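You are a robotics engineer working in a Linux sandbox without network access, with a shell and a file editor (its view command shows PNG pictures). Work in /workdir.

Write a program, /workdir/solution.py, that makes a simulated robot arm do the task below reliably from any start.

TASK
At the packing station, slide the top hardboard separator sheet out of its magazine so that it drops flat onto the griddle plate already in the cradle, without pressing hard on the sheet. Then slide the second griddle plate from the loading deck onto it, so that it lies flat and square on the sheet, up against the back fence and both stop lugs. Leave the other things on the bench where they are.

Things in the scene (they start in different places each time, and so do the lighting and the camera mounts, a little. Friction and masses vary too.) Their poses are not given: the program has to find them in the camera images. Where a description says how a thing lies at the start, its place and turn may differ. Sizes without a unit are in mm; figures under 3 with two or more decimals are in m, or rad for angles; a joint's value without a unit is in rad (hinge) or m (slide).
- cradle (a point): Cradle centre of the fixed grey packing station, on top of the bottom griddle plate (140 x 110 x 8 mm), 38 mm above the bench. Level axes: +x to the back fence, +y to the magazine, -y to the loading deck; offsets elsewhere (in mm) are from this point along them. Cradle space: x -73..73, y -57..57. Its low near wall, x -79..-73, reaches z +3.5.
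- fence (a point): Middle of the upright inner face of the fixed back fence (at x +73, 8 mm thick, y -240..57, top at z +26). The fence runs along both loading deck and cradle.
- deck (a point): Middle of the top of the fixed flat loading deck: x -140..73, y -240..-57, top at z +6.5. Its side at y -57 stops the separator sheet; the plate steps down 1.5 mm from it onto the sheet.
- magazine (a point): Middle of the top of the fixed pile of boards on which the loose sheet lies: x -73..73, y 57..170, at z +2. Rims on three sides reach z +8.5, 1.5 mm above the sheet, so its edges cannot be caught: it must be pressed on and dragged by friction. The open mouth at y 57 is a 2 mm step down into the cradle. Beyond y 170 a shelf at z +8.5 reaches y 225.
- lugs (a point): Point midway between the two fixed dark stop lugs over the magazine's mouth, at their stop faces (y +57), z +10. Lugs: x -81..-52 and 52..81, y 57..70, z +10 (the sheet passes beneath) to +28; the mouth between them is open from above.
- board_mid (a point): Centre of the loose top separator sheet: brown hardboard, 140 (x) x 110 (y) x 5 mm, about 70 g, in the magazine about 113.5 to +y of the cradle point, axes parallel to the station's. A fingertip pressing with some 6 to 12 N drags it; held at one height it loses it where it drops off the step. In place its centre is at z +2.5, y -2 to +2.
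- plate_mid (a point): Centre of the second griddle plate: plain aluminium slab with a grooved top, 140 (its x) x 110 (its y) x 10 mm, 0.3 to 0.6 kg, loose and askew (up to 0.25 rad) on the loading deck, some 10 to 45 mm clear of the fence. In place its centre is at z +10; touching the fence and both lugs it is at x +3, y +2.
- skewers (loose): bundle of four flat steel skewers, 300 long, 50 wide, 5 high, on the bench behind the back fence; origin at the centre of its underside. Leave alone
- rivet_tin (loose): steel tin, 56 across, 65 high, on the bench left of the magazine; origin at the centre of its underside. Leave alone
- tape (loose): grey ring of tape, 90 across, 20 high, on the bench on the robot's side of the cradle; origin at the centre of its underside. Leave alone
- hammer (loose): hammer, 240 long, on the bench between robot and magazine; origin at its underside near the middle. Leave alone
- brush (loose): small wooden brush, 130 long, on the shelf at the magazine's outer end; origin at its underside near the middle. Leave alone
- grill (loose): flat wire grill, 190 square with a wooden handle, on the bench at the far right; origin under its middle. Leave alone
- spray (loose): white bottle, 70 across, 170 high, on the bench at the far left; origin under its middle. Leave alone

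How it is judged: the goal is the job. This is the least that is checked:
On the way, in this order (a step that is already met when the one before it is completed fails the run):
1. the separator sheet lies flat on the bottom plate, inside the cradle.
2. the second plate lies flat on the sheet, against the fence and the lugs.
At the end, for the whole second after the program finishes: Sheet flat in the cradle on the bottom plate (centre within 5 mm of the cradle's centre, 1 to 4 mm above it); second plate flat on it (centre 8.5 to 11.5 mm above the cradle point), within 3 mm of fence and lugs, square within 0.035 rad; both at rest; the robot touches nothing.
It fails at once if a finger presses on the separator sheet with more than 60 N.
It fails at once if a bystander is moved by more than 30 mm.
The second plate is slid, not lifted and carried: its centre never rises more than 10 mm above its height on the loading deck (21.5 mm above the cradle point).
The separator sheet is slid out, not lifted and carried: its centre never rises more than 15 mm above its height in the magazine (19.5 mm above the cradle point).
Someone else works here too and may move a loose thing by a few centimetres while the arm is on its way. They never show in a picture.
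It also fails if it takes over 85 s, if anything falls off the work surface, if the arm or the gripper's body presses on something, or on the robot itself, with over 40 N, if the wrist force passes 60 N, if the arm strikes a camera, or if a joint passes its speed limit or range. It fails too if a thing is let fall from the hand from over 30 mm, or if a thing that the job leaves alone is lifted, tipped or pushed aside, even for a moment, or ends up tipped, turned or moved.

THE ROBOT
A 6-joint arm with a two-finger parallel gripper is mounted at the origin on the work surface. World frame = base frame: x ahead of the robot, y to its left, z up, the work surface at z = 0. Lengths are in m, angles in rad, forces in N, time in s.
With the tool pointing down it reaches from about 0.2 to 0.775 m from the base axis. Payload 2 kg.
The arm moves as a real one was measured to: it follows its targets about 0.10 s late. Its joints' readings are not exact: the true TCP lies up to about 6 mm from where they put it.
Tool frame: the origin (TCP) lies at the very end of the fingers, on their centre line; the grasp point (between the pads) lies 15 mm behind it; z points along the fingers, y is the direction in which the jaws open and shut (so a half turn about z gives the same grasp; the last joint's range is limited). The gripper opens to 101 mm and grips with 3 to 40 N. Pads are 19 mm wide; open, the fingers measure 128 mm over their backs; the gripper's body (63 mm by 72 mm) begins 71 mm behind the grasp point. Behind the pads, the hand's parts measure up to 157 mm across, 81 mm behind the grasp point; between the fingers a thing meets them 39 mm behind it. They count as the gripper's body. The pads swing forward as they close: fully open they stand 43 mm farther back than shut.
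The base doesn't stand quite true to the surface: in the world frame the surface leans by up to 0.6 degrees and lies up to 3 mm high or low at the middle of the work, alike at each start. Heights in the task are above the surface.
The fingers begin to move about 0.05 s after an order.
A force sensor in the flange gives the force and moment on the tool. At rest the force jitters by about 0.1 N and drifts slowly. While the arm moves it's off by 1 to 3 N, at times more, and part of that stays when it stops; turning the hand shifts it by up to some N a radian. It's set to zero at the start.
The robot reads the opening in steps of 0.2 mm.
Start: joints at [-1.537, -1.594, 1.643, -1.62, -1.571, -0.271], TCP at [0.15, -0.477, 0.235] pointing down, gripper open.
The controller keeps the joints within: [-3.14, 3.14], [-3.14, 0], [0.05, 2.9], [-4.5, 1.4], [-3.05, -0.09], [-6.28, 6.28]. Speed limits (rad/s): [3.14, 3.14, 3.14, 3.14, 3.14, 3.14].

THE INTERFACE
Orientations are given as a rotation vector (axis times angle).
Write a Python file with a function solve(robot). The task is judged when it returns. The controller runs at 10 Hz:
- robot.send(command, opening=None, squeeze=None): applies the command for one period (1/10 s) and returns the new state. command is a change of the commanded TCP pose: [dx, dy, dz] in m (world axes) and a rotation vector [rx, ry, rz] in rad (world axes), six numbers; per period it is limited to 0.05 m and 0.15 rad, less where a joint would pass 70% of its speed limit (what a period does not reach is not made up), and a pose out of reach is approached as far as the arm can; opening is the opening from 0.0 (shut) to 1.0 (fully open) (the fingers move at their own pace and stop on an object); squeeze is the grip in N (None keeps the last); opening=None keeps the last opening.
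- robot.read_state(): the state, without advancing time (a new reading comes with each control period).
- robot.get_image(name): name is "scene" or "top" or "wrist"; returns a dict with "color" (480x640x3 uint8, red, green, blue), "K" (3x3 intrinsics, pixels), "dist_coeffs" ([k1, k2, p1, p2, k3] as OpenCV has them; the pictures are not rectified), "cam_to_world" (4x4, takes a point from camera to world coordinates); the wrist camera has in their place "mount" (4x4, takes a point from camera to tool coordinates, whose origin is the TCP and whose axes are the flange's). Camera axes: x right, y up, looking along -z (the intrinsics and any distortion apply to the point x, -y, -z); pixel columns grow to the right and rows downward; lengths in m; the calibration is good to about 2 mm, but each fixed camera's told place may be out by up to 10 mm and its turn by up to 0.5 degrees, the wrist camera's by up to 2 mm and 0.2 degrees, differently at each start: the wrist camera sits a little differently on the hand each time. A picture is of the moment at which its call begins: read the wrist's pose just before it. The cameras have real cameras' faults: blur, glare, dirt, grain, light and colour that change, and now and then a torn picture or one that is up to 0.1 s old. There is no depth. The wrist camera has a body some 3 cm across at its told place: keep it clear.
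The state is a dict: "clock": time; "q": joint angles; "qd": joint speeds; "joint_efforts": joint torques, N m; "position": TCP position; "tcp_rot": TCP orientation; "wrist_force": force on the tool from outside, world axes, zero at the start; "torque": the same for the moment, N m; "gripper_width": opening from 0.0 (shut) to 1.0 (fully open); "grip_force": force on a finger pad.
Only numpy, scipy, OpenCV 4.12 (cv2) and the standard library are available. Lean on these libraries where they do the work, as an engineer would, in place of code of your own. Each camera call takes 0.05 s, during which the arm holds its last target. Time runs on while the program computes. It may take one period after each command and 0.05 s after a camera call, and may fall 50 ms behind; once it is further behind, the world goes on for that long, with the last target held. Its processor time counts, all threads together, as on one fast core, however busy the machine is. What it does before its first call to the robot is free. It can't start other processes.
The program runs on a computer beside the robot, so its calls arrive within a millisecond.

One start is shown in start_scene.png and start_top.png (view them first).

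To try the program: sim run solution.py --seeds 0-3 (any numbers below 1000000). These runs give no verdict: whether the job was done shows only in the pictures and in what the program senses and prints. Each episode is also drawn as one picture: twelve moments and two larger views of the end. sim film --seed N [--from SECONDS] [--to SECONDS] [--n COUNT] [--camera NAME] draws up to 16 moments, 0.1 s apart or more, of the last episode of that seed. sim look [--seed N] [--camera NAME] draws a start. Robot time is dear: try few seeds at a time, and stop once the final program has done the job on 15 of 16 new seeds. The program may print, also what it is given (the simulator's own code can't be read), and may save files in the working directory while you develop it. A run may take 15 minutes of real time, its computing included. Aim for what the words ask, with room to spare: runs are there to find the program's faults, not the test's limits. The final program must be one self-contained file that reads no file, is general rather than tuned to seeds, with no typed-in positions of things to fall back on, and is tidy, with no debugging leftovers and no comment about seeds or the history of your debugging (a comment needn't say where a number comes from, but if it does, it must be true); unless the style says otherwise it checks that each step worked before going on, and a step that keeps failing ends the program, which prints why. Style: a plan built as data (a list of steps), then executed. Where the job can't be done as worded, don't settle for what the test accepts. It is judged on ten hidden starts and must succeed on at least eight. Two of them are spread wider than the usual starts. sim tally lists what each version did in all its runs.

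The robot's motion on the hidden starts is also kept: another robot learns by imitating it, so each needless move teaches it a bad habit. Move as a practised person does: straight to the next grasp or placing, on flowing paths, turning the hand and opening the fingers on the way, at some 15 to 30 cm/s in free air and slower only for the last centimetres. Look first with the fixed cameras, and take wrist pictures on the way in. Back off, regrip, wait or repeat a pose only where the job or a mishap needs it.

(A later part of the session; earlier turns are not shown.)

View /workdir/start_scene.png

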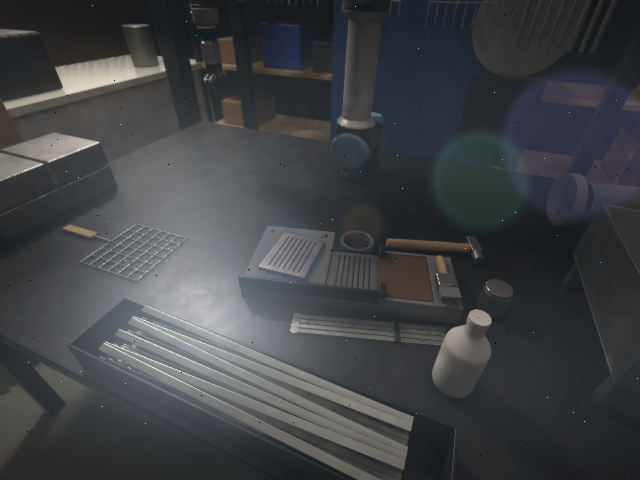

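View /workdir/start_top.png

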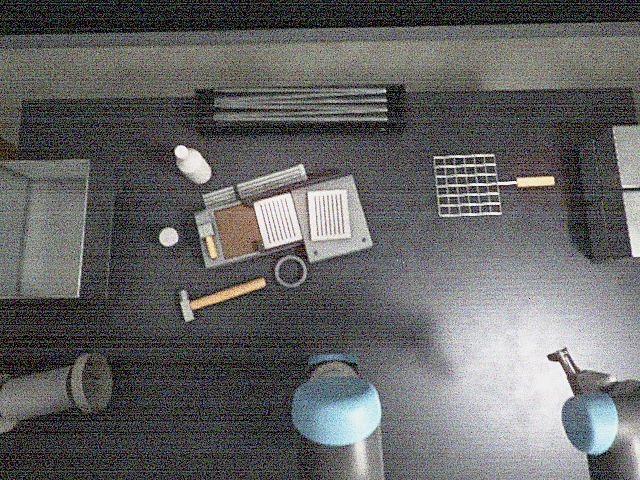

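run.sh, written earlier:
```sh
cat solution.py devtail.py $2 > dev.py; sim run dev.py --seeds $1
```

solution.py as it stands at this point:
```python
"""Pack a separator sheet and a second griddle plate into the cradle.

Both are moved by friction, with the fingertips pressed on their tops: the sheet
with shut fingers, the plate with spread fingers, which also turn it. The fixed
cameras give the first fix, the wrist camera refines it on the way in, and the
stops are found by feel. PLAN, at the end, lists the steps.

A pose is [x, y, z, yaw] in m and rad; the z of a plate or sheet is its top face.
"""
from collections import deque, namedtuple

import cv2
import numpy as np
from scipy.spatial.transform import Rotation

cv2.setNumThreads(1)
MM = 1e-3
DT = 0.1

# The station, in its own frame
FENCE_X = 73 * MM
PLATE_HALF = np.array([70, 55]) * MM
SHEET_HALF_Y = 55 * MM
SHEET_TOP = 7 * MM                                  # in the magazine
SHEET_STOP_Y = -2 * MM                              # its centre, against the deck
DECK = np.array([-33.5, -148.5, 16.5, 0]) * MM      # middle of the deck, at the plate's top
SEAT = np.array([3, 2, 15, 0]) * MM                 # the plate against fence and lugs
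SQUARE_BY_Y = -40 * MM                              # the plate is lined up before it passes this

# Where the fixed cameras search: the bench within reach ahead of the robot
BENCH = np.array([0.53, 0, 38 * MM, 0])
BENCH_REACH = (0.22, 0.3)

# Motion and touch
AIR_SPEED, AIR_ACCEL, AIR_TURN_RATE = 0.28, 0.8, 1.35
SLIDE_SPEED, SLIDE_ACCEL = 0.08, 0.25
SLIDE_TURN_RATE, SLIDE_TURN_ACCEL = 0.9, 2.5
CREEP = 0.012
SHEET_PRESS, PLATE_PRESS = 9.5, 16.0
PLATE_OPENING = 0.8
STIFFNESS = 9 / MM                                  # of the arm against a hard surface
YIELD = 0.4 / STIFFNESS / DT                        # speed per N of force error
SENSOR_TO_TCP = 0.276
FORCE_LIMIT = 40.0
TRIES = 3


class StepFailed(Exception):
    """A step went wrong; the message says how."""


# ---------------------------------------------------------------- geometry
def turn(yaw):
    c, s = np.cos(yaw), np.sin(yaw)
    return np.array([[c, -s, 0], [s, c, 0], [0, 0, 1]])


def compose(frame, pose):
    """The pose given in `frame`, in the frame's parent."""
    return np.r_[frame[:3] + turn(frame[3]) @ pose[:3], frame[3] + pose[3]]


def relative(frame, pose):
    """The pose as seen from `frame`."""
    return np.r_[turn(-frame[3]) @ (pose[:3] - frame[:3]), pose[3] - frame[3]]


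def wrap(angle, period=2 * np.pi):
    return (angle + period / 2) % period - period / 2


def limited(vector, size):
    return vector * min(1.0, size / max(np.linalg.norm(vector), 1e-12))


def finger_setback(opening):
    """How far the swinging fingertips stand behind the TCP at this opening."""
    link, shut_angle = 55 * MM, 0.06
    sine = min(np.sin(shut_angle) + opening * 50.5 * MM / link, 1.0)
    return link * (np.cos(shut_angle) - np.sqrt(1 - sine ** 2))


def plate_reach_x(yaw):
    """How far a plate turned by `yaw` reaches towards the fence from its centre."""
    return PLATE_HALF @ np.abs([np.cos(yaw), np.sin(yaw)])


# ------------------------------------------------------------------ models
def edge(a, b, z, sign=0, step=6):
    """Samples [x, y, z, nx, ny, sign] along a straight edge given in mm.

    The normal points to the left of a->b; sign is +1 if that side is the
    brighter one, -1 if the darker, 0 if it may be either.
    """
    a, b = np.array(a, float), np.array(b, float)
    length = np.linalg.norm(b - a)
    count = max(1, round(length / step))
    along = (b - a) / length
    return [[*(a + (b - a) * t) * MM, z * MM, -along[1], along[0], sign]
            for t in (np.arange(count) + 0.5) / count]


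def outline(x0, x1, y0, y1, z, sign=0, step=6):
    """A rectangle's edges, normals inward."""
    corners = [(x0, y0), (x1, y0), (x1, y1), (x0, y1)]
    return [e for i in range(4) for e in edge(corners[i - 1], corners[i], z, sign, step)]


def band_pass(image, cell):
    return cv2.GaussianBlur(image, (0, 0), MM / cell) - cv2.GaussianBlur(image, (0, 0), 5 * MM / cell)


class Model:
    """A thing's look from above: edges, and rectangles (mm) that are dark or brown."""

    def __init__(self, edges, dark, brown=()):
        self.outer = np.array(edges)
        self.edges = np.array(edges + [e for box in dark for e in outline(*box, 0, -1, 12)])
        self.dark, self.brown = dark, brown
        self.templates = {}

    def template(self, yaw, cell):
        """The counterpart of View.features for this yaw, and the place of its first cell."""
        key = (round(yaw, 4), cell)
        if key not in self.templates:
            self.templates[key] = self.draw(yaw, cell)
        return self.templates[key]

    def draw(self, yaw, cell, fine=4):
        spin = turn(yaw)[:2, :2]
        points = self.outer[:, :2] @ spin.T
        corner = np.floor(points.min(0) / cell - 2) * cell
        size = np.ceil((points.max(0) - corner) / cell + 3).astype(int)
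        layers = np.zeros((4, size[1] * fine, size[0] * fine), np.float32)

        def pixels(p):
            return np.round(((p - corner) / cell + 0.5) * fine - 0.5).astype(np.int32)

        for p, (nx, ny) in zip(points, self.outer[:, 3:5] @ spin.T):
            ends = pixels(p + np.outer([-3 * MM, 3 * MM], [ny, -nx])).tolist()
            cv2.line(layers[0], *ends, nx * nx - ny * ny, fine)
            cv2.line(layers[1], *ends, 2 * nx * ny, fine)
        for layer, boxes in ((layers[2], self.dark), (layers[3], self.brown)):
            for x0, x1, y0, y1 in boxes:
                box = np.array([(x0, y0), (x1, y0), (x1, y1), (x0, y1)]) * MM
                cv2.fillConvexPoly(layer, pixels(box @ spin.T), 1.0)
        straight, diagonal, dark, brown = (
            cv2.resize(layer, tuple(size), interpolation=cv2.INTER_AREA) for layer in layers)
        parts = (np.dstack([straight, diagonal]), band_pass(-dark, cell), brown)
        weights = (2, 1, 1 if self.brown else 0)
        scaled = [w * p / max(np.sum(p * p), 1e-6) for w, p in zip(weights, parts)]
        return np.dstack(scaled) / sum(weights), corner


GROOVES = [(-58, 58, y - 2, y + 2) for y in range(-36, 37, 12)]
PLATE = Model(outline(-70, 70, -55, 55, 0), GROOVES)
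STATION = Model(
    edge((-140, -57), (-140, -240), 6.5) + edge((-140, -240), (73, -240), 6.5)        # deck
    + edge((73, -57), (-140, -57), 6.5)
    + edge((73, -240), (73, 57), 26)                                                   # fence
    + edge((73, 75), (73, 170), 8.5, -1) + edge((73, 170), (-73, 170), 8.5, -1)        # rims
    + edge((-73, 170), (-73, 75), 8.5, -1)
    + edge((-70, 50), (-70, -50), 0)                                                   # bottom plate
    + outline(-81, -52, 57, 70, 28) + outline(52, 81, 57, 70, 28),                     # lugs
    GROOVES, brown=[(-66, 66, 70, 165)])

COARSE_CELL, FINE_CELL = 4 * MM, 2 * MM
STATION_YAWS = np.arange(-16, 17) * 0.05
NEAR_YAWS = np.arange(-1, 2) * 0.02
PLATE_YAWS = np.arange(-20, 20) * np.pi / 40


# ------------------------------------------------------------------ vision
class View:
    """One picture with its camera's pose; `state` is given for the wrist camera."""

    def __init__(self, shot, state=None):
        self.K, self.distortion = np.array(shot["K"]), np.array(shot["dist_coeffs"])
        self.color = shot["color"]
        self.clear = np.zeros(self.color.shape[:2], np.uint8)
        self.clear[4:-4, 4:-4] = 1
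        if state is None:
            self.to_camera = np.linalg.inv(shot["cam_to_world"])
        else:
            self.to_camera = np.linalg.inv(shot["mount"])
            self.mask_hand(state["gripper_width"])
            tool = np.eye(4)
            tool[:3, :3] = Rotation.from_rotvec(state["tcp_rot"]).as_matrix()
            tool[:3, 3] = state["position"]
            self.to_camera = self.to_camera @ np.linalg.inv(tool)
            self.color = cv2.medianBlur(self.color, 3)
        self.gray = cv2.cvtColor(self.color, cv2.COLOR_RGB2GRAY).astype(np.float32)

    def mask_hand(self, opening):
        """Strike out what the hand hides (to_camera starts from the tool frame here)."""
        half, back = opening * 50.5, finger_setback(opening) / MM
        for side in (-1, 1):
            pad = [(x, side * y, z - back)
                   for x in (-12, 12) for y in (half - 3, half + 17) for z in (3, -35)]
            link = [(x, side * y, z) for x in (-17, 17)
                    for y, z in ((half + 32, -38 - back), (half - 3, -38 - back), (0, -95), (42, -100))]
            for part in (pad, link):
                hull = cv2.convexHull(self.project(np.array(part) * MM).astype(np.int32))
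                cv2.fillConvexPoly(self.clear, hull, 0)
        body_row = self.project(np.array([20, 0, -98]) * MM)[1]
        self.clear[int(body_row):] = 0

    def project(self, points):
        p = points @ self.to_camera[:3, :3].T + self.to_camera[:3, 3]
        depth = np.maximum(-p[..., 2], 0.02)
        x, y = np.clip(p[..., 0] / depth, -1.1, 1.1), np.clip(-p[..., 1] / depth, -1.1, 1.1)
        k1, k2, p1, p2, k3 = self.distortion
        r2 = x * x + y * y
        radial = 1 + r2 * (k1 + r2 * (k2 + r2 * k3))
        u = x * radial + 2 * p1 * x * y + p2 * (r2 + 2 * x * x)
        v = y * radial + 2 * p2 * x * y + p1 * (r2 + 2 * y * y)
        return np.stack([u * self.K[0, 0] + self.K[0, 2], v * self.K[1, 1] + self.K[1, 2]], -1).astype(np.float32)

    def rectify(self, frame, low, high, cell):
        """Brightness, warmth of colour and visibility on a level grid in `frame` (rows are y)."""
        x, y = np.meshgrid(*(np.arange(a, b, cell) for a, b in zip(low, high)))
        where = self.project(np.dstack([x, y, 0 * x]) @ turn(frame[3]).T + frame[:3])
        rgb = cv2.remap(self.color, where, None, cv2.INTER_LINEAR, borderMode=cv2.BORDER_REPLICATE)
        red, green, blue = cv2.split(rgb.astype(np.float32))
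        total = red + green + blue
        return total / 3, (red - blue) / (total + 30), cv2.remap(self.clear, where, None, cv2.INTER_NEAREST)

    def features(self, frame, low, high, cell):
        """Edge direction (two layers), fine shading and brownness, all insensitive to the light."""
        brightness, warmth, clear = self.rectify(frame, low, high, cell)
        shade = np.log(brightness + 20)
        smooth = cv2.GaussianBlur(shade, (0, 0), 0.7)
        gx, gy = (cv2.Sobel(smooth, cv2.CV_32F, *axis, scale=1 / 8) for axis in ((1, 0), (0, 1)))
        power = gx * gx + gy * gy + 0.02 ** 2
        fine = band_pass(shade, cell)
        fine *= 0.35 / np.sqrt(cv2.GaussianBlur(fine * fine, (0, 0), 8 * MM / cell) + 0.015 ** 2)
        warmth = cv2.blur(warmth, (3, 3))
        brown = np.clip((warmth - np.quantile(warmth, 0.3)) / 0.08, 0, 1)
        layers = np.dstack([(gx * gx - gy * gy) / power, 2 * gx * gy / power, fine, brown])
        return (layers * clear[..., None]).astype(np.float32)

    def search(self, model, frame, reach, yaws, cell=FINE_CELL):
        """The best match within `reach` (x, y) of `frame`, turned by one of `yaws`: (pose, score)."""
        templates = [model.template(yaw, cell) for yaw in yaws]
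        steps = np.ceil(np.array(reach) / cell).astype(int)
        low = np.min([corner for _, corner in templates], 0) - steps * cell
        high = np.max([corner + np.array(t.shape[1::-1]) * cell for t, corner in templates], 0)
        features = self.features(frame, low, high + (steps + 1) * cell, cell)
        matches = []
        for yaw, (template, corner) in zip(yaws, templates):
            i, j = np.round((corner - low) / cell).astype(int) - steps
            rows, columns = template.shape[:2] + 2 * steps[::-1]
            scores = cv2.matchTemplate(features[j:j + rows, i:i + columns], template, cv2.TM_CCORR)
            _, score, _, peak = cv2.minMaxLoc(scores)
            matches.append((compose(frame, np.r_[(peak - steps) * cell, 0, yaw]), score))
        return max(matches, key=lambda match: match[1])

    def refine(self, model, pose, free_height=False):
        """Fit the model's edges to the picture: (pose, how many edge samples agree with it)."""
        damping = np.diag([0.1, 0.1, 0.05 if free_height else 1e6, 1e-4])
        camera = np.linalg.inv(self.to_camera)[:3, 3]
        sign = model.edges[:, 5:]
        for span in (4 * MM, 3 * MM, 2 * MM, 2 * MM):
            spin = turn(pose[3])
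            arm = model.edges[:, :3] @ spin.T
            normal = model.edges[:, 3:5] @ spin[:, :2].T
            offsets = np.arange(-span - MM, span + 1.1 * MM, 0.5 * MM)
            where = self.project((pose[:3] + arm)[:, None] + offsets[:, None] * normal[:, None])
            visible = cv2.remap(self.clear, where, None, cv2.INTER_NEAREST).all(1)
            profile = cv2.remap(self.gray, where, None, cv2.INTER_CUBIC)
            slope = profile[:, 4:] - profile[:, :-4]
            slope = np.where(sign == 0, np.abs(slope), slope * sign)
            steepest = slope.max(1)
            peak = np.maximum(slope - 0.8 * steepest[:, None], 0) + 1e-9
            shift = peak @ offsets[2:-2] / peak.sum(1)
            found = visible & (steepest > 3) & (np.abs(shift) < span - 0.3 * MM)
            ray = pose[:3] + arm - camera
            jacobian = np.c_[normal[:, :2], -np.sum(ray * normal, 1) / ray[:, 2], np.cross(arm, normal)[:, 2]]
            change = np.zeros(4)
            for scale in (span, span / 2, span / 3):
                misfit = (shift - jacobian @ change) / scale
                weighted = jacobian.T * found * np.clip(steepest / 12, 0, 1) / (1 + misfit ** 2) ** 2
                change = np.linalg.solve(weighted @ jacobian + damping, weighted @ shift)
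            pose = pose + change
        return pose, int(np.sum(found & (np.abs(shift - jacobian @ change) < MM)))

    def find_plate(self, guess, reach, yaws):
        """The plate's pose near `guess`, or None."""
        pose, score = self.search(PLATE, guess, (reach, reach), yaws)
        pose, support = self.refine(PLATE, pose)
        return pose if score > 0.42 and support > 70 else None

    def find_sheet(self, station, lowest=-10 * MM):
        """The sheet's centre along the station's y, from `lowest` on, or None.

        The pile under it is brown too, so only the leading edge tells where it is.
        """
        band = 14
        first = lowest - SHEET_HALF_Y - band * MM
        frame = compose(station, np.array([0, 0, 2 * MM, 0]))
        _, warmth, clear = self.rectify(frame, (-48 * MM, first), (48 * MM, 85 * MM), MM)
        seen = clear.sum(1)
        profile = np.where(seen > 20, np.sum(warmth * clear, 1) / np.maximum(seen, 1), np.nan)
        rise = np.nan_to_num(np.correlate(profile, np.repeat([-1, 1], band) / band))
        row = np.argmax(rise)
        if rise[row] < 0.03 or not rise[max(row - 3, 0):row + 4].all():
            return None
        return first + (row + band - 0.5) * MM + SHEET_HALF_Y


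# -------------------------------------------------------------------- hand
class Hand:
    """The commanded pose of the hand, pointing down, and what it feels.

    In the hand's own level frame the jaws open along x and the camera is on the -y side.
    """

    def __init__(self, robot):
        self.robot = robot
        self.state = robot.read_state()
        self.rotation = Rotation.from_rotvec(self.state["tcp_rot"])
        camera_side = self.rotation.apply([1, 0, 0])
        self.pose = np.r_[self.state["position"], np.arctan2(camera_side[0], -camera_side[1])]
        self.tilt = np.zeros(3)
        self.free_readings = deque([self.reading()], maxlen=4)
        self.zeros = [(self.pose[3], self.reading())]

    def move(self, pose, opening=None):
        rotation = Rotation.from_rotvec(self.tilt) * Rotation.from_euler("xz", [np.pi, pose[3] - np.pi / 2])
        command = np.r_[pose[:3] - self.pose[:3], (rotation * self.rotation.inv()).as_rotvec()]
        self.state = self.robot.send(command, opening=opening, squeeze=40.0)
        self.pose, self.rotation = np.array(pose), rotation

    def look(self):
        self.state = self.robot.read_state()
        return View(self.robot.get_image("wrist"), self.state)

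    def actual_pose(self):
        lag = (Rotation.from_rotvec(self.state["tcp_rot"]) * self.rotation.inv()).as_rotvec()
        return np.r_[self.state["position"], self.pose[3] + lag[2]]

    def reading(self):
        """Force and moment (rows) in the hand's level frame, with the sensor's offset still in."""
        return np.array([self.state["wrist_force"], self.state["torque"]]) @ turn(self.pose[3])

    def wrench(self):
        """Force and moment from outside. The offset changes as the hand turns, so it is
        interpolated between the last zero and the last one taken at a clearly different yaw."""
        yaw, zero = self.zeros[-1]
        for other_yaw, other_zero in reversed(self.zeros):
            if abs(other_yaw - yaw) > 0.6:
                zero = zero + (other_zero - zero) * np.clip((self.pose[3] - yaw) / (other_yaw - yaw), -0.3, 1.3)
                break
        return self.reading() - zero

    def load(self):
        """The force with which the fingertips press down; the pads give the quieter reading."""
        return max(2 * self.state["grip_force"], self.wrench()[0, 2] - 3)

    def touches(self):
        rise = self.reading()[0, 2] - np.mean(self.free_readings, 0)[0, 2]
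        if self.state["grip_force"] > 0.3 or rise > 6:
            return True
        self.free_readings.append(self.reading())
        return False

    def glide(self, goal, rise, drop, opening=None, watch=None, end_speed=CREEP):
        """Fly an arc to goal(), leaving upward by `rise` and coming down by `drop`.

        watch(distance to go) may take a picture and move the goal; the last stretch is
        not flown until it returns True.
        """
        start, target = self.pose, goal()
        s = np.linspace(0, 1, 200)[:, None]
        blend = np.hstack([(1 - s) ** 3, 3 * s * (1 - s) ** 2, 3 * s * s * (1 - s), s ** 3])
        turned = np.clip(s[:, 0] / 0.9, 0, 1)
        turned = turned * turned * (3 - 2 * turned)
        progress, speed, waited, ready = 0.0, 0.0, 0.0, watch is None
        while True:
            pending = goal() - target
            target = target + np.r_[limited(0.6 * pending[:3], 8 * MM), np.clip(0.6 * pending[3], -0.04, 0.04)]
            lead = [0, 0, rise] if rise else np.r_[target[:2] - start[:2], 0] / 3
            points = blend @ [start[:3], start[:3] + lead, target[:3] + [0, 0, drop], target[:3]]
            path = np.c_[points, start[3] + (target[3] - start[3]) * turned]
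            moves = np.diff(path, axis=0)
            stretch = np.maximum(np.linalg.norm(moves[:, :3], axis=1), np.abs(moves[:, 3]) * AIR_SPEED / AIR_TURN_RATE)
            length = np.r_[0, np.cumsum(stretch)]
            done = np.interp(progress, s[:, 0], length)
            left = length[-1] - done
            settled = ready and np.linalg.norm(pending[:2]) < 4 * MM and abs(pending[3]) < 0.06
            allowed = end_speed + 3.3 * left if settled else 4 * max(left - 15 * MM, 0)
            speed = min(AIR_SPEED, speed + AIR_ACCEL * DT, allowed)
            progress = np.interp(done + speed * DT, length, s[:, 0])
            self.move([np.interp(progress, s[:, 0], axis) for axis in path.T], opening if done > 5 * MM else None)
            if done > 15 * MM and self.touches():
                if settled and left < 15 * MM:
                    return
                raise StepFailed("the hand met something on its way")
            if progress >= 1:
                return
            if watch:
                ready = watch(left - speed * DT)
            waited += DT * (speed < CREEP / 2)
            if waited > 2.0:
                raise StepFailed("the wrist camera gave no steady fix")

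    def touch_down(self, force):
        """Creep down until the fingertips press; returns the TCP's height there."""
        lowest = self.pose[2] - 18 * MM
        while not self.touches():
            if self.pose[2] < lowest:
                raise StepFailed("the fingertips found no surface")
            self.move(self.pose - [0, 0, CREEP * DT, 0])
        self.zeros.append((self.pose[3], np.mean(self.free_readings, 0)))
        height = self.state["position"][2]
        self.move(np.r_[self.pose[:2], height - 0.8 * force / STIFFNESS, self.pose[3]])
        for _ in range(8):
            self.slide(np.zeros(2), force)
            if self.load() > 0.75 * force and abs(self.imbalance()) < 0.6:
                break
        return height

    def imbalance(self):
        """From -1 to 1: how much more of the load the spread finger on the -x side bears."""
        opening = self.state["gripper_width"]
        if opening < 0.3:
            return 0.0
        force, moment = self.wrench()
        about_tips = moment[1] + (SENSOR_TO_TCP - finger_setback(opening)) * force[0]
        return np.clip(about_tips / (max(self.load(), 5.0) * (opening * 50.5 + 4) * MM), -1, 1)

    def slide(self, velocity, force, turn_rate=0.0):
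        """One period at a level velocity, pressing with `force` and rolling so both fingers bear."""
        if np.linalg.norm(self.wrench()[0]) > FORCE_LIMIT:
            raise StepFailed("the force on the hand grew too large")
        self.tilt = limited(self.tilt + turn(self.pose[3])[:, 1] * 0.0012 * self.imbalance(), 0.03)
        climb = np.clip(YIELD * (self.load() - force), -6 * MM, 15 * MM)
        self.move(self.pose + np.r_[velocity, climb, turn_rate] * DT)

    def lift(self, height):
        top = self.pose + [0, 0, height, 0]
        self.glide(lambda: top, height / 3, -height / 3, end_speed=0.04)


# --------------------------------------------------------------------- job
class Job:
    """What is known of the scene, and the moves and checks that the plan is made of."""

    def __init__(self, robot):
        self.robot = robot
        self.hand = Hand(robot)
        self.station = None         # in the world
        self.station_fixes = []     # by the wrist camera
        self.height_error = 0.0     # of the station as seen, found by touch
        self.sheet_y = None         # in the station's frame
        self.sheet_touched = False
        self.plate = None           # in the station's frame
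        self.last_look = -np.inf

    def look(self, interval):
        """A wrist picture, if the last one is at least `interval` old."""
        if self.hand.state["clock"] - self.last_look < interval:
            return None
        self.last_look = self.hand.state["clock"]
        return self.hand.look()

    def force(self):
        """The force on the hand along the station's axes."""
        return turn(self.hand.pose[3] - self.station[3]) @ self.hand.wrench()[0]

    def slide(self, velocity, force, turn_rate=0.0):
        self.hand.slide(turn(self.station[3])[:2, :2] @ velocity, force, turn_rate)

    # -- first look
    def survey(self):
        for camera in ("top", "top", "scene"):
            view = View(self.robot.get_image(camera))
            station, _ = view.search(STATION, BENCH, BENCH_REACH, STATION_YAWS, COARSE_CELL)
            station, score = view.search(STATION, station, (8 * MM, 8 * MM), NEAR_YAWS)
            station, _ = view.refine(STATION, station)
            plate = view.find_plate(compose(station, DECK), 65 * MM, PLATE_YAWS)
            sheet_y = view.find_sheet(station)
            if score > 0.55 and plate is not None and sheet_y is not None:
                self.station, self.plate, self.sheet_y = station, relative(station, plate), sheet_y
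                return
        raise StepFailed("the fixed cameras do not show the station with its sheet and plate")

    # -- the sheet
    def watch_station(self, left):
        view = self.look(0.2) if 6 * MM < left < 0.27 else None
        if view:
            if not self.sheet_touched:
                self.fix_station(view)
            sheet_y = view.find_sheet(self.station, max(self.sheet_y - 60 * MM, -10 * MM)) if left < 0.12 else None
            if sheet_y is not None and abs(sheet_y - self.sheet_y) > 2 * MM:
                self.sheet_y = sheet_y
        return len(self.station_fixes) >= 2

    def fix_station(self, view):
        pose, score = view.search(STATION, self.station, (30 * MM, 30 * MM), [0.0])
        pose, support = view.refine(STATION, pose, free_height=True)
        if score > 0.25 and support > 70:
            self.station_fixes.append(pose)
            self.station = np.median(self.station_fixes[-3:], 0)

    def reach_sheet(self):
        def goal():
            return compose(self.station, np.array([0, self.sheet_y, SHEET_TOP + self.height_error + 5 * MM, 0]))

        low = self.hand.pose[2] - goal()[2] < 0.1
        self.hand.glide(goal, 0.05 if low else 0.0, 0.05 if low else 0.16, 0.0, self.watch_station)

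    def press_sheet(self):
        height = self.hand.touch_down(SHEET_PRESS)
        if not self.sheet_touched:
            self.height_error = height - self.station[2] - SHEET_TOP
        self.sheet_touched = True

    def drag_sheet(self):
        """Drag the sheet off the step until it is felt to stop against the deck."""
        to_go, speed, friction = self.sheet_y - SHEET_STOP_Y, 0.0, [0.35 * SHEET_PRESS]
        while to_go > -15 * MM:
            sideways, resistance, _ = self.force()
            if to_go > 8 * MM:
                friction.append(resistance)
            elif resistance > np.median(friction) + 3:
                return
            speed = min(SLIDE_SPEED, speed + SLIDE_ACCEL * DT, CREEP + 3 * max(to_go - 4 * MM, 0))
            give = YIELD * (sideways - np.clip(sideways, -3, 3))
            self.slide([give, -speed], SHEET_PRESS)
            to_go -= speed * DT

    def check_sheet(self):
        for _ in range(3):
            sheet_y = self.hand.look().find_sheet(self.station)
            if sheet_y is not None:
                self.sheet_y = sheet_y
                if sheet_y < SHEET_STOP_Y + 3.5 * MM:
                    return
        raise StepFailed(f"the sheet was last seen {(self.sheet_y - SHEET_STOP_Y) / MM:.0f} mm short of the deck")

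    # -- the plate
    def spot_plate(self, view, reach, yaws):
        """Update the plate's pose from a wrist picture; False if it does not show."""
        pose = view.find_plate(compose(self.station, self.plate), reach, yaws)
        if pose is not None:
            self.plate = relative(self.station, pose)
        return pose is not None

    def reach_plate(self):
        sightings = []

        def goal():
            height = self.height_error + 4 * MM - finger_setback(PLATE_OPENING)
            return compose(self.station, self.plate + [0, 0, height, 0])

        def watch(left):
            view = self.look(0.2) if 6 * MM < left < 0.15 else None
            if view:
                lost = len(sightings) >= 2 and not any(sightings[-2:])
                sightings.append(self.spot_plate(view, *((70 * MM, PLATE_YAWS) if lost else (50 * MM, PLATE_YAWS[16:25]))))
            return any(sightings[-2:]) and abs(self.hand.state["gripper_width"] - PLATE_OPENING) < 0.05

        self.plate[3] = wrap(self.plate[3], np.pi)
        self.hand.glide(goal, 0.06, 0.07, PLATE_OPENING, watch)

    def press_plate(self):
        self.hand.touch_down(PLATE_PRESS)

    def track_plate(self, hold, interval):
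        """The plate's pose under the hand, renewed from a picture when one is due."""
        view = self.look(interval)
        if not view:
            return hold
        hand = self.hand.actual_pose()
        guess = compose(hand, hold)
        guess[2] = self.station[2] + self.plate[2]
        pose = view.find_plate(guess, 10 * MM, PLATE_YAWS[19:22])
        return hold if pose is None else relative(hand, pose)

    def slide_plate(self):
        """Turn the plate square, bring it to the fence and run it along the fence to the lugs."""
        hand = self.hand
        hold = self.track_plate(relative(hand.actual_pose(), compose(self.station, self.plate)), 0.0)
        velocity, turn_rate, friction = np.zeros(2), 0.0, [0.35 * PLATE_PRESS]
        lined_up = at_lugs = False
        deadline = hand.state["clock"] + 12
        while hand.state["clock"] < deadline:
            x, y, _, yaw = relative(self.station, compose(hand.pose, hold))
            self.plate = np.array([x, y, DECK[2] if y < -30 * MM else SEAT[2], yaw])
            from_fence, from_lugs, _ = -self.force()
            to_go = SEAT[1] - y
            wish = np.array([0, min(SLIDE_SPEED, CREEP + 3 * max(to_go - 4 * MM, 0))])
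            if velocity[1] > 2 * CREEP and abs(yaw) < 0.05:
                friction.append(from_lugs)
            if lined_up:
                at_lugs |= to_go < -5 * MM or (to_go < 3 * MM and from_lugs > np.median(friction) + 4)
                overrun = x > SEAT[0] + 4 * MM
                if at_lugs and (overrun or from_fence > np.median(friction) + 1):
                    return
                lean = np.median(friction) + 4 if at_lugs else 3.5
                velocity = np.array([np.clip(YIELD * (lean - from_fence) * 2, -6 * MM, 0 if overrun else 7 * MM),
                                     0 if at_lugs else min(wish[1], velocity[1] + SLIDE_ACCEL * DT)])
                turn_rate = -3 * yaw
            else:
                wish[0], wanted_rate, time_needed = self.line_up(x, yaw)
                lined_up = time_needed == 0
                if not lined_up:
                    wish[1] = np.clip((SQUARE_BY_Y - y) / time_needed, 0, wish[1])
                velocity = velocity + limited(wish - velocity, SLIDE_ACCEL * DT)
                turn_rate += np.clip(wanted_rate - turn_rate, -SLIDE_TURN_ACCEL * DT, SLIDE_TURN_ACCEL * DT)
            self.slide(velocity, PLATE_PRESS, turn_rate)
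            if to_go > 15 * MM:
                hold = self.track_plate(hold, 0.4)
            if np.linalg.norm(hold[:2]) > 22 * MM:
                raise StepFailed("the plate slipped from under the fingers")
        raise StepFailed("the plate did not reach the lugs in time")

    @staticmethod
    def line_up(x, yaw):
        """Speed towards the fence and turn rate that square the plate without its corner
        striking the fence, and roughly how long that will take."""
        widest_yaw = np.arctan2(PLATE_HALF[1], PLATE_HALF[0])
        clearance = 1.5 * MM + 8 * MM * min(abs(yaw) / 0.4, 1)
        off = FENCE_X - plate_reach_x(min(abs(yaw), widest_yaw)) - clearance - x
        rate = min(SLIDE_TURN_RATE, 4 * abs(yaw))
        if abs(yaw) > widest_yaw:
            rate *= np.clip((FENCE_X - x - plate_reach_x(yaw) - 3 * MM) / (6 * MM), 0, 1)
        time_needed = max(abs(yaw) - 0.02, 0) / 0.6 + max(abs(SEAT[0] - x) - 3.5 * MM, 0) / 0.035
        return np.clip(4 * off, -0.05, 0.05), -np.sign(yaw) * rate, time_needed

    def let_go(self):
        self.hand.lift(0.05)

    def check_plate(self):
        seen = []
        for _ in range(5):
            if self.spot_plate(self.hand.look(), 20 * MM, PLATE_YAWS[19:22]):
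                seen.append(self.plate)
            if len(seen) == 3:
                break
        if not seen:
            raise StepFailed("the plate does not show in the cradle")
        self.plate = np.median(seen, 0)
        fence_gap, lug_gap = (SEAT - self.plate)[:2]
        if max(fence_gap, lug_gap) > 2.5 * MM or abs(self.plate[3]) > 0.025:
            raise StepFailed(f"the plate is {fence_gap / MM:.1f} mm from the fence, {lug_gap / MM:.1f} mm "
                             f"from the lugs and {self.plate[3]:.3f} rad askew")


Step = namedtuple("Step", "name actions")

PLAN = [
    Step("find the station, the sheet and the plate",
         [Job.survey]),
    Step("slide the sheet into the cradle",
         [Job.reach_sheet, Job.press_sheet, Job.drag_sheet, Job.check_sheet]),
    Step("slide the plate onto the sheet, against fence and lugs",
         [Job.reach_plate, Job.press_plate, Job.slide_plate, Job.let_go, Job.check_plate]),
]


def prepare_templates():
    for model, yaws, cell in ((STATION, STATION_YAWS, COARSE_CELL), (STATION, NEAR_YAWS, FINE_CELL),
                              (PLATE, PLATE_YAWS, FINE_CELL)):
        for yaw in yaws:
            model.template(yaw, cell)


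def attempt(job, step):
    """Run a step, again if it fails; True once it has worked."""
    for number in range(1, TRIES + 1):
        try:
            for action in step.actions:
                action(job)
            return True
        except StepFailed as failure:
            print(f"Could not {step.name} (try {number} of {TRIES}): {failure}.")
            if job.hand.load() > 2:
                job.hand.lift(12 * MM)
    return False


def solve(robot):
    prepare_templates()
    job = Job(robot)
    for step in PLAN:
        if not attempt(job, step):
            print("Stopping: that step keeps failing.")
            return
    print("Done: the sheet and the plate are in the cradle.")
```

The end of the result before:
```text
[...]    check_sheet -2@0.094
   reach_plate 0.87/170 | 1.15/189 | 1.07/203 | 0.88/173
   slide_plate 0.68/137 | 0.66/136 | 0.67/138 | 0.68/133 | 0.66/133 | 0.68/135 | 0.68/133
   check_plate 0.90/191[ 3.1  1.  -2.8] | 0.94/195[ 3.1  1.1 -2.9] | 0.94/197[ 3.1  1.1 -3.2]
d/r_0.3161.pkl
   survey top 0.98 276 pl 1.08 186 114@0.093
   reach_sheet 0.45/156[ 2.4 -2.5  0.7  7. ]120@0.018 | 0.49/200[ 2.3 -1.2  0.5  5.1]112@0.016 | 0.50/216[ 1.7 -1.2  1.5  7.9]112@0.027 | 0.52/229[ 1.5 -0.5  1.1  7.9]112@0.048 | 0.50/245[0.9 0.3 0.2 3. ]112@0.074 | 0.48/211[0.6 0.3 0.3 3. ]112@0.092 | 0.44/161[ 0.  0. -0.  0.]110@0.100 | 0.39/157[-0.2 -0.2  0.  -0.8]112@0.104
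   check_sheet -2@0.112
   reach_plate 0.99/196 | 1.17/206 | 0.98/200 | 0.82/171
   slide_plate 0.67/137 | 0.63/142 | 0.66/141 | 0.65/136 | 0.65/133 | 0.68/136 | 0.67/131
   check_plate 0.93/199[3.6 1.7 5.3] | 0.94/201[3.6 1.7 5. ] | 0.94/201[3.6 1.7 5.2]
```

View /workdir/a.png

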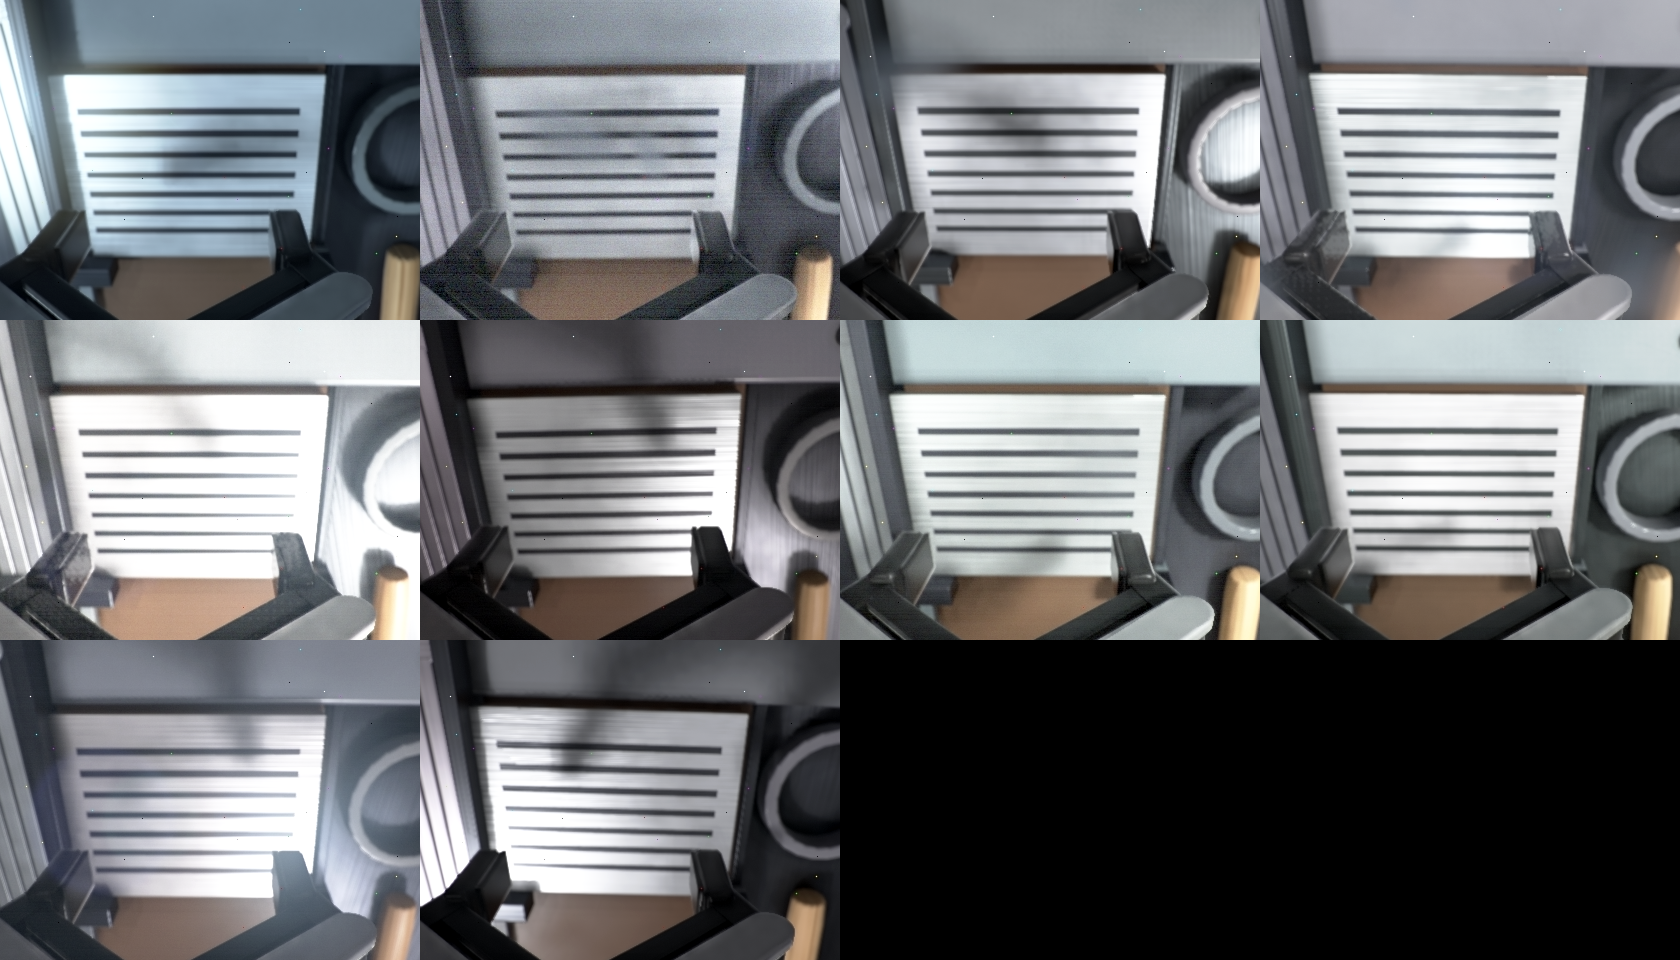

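```bash
cd /workdir; python3 - <<'E'
s=open('solution.py').read()
def rep(a,b):
    global s
    assert s.count(a)==1,a
    s=s.replace(a,b)
a=s.index("    def survey(self):");b=s.index("    # -- the sheet")
s=s[:a]+'''    def survey(self):
        """Take each thing from the first fixed camera that shows it; glare may hide it from one."""
        for camera in ("top", "scene"):
            view = View(self.robot.get_image(camera))
            station, _ = view.search(STATION, BENCH, BENCH_REACH, STATION_YAWS, COARSE_CELL)
            station, score = view.search(STATION, station, (8 * MM, 8 * MM), STATION_FINE_YAWS)
            if score < 0.55:
                continue
            station, _ = view.refine(STATION, station)
            if self.station is None:
                self.station = station
            if self.sheet_y is None:
                self.sheet_y = view.find_sheet(station)
            if self.plate is None:
                plate = view.find_plate(compose(station, DECK), 65 * MM, ANY_YAW)
                self.plate = None if plate is None else relative(station, plate)
            if self.sheet_y is not None and self.plate is not None:
                return
        raise StepFailed("the fixed cameras do not show the station with its sheet and plate")

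'''+s[b:]
rep('''NEAR_YAWS = np.arange(-1, 2) * 0.02
PLATE_YAWS = np.arange(-20, 20) * np.pi / 40
''','''STATION_FINE_YAWS = np.arange(-1, 2) * 0.02
ANY_YAW, NEAR_YAW, SAME_YAW = (np.arange(-n, n + 1) * np.pi / 40 for n in (20, 4, 2))
''')
rep("(STATION, NEAR_YAWS, FINE_CELL),\n                              (PLATE, PLATE_YAWS, FINE_CELL)","(STATION, STATION_FINE_YAWS, FINE_CELL),\n                              (PLATE, ANY_YAW, FINE_CELL)")
rep('''                sightings.append(self.spot_plate(view, *((70 * MM, PLATE_YAWS) if lost else (50 * MM, PLATE_YAWS[16:25]))))
''','''                reach, yaws = (80 * MM, ANY_YAW) if lost else (56 * MM, NEAR_YAW)
                sightings.append(self.spot_plate(view, reach, yaws))
''')
rep('''            self.plate = relative(self.station, pose)
        return pose''','''            self.plate = relative(self.station, pose)
            if abs(self.plate[3]) > 2.0:        # it looks the same after a half turn
                self.plate[3] = wrap(self.plate[3], np.pi)
        return pose''')
rep("guess, 10 * MM, PLATE_YAWS[19:22]","guess, 34 * MM, SAME_YAW")
rep("20 * MM, PLATE_YAWS[19:22]","34 * MM, SAME_YAW")
rep("np.linalg.norm(hold[:2]) > 22 * MM","abs(hold[0]) > 13 * MM or abs(hold[1]) > 25 * MM")
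rep("to_go < -5 * MM or","to_go < -8 * MM or")
rep("CREEP = 0.012\n","CREEP, TOUCH_SPEED = 0.012, 0.007\n")
rep("end_speed=CREEP","end_speed=TOUCH_SPEED")
rep("[0, 0, CREEP * DT, 0]","[0, 0, TOUCH_SPEED * DT, 0]")
rep("speed < CREEP / 2","speed < TOUCH_SPEED")
rep("end_speed + 3.3 * left","end_speed + 3.6 * left")
rep("STIFFNESS = 9 / MM                                  # of the arm against a hard surface","STIFFNESS = 11 / MM                                 # of the arm against a hard surface, roughly")
rep("SHEET_TOP + self.height_error + 5 * MM","SHEET_TOP + self.height_error + 4 * MM")
rep("self.height_error + 4 * MM - finger","self.height_error + 3.5 * MM - finger")
open('solution.py','w').write(s)
t=open('t4.py').read().replace('PLATE_YAWS[16:25]','NEAR_YAW').replace('NEAR_YAWS','STATION_FINE_YAWS').replace('PLATE_YAWS','ANY_YAW');open('t4.py','w').write(t)
E
cat > inj1.py <<'E'
def HOOK(job,name):
    if name=='reach_sheet': job.hand.tilt=np.array([.009,-.011,0]);job.sheet_y-=.0
    if name=='reach_plate' and not hasattr(job,'x'): job.x=1;job.plate=job.plate+[.025,-.03,0,.2*np.sign(job.plate[3])*-1]
E
cat > inj2.py <<'E'
_slide=Job.slide
cnt={'drag_sheet':0,'slide_plate':0}
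cur=[None,0]
def HOOK(job,name):
    cur[:]=[name,0]
    if name in cnt: cnt[name]+=1
    if name=='drag_sheet' and cnt[name]==1: job.sheet_y=.06
def sl(self,v,f,t=0.):
    cur[1]+=1
    if cur[0]=='slide_plate' and cnt['slide_plate']==1 and cur[1]==10: raise StepFailed('injected')
    if cur[0]=='slide_plate' and cnt['slide_plate']==2 and self.plate[1]>-.006: raise StepFailed('injected')
    _slide(self,v,f,t)
Job.slide=sl
E
sh run.sh 6,9 inj1.py; sh run.sh 5 inj2.py
```

```text
seed 6: ran (17.12 s, 0.37 s of it while the program computed)
  peaks (forces smoothed over 0.04 s; joint_speed as a share of its limit): {'wrist_N': 21.9, 'joint_speed': 0.56}
  printed:
    survey       t=0.4 st [465.5  91.3  38.  -60.1] sheet 111.5 fixes 0 pl [   0.4 -153.8   16.5 1424.2]
    reach_sheet  t=4.3 st [473.2  96.1  40.9 -60.7] sheet 111.5 fixes 6
    press_sheet  t=5.2 herr -0.1 n 9 load 0.0..10.5 endF [-2.  -0.2  9.5] tilt [  9. -11.]
    drag_sheet   t=7.8 n 26 load 0.0..10.3 endF [0.1 6.3 8.9] tilt [  9. -11.]
    check_sheet  t=7.9 sheet -2.5
    reach_plate  t=10.0 pl [  -4.1 -156.3   16.5 1414.6]
    press_plate  t=11.3 n 13 load 0.0..17.1 endF [-2.6  0.6 14.3] tilt [ 0.7 -9.2]
    slide_plate  t=15.2 pl [ 1.4  2.2 15.   0. ] n 35 load 7.7..19.0 endF [-7.1 -8.2 18.6] tilt [-8.2  1.3]
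    let_go       t=15.7
    check_plate  t=15.8 pl [  2.    0.4  15.  -11.1]
    Done: the sheet and the plate are in the cradle.
    file 0.2817
seed 9: ran (27.82 s, 0.28 s of it while the program computed)
  peaks (forces smoothed over 0.04 s; joint_speed as a share of its limit): {'wrist_N': 18.13, 'joint_speed': 0.4}
  printed:
    survey       t=0.3 st [629.3  27.   38.  130.5] sheet 111.5 fixes 0 pl [  -11.7  -151.8    16.5 -1464.7]
    reach_sheet  t=4.5 st [625.8  24.6  39.7 136.9] sheet 113.5 fixes 7
    press_sheet  t=5.2 herr 1.1 n 7 load 0.0..7.7 endF [-1.8  0.1  7.9] tilt [  9. -11.]
    drag_sheet   t=7.5 n 23 load 0.0..10.1 endF [-1.3  5.7  8.6] tilt [  9. -11.]
    check_sheet  t=7.5 sheet -1.5
    reach_plate  t=9.7 pl [  -23.4  -154.5    16.5 -1471.3]
    press_plate  t=11.0 n 13 load 0.0..14.8 endF [-3.   2.  14.7] tilt [  1.2 -12.9]
    slide_plate  t=16.2 pl [ 6.1 11.  15.  -0. ] n 48 load 9.8..18.2 endF [-4.6 -1.5 16.2] tilt [-9.6 28.4]
    let_go       t=16.7
    check_plate  t=16.9 pl [ 6.1 11.  15.  -0. ]
    Could not slide the plate onto the sheet, against fence and lugs (try 1 of 3): the plate does not show in the cradle.
    reach_plate  t=21.0 pl [  -9.9  -32.6   15.  -952.1]
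    press_plate  t=21.8 n 8 load 0.0..14.6 endF [-6.2  2.5 14.6] tilt [-12.4  25.8]
    slide_plate  t=25.9 pl [ 1.4  2.2 15.   0.1] n 37 load 9.7..16.3 endF [-4.5 -7.4 14. ] tilt [-14.6  -3.1]
    let_go       t=26.4
    check_plate  t=26.5 pl [ 2.4  0.2 15.  10.2]
    Done: the sheet and the plate are in the cradle.
    file 0.3052
seed 6 drawn, picture: /workdir/pics/film_23_6.png
seed 9 drawn, picture: /workdir/pics/film_23_9.png
2 run
seed 5: ran (25.04 s, 0.09 s of it while the program computed)
  peaks (forces smoothed over 0.04 s; joint_speed as a share of its limit): {'wrist_N': 23.01, 'joint_speed': 0.5}
  printed:
    survey       t=0.1 st [ 528.5    7.7   38.  -115.8] sheet 113.5 fixes 0 pl [ -27.8 -143.3   16.5 1507.5]
    reach_sheet  t=3.9 st [ 533.8    9.    39.1 -113.3] sheet 111.0 fixes 6
    press_sheet  t=4.5 herr 1.8 n 6 load 0.0..8.7 endF [-1.8  0.1  8.7] tilt [0. 0.]
    drag_sheet   t=7.2 n 27 load 7.3..10.8 endF [-0.2  2.4  8.3] tilt [0. 0.]
    check_sheet  t=7.4 sheet 36.5
    Could not slide the sheet into the cradle (try 1 of 3): the sheet was last seen 38 mm short of the deck.
    reach_sheet  t=8.7 st [ 533.8    9.    39.1 -113.3] sheet 36.5 fixes 6
    press_sheet  t=9.6 herr 1.8 n 9 load 0.0..9.2 endF [-1.9 -0.3  9.2] tilt [0. 0.]
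    drag_sheet   t=11.1 n 15 load 0.0..10.3 endF [-0.3  9.   9.6] tilt [0. 0.]
    check_sheet  t=11.2 sheet -1.5
    reach_plate  t=13.4 pl [ -27.2 -145.4   16.5 1504.2]
    press_plate  t=14.2 n 8 load 0.0..15.9 endF [-3.7  2.  16.1] tilt [-3.1  0.6]
    slide_plate  t=15.2 pl [ -25.5 -115.9   16.5  824.8] n 9 load 13.0..15.4 endF [ 0.1 -3.2 15.3] tilt [-2.   0.6]
    Could not slide the plate onto the sheet, against fence and lugs (try 1 of 3): injected.
    reach_plate  t=16.7 pl [ -24.5 -117.3   16.5  850.8]
    press_plate  t=17.4 n 7 load 0.0..16.8 endF [-3.9  1.7 16.6] tilt [-1.8  0.4]
    slide_plate  t=19.9 pl [ 2.3 -5.  15.  11.8] n 22 load 11.8..15.9 endF [ 1.2 -3.7 13.6] tilt [-1.8  1.4]
    Could not slide the plate onto the sheet, against fence and lugs (try 2 of 3): injected.
    reach_plate  t=21.4 pl [ 2.8 -6.4 15.  18.8]
    press_plate  t=22.0 n 6 load 0.0..14.0 endF [-5.1  0.1 13.9] tilt [-1.9  0.9]
    slide_plate  t=23.1 pl [ 3.   6.3 15.   0.3] n 10 load 7.1..16.2 endF [ -7.1 -16.   15.7] tilt [-1.9  0.6]
    let_go       t=23.6
    check_plate  t=23.7 pl [ 3.9  1.4 15.  -0.5]
    Done: the sheet and the plate are in the cradle.
    file 0.2918
seed 5 drawn, picture: /workdir/pics/film_24_5.png
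1 run
```

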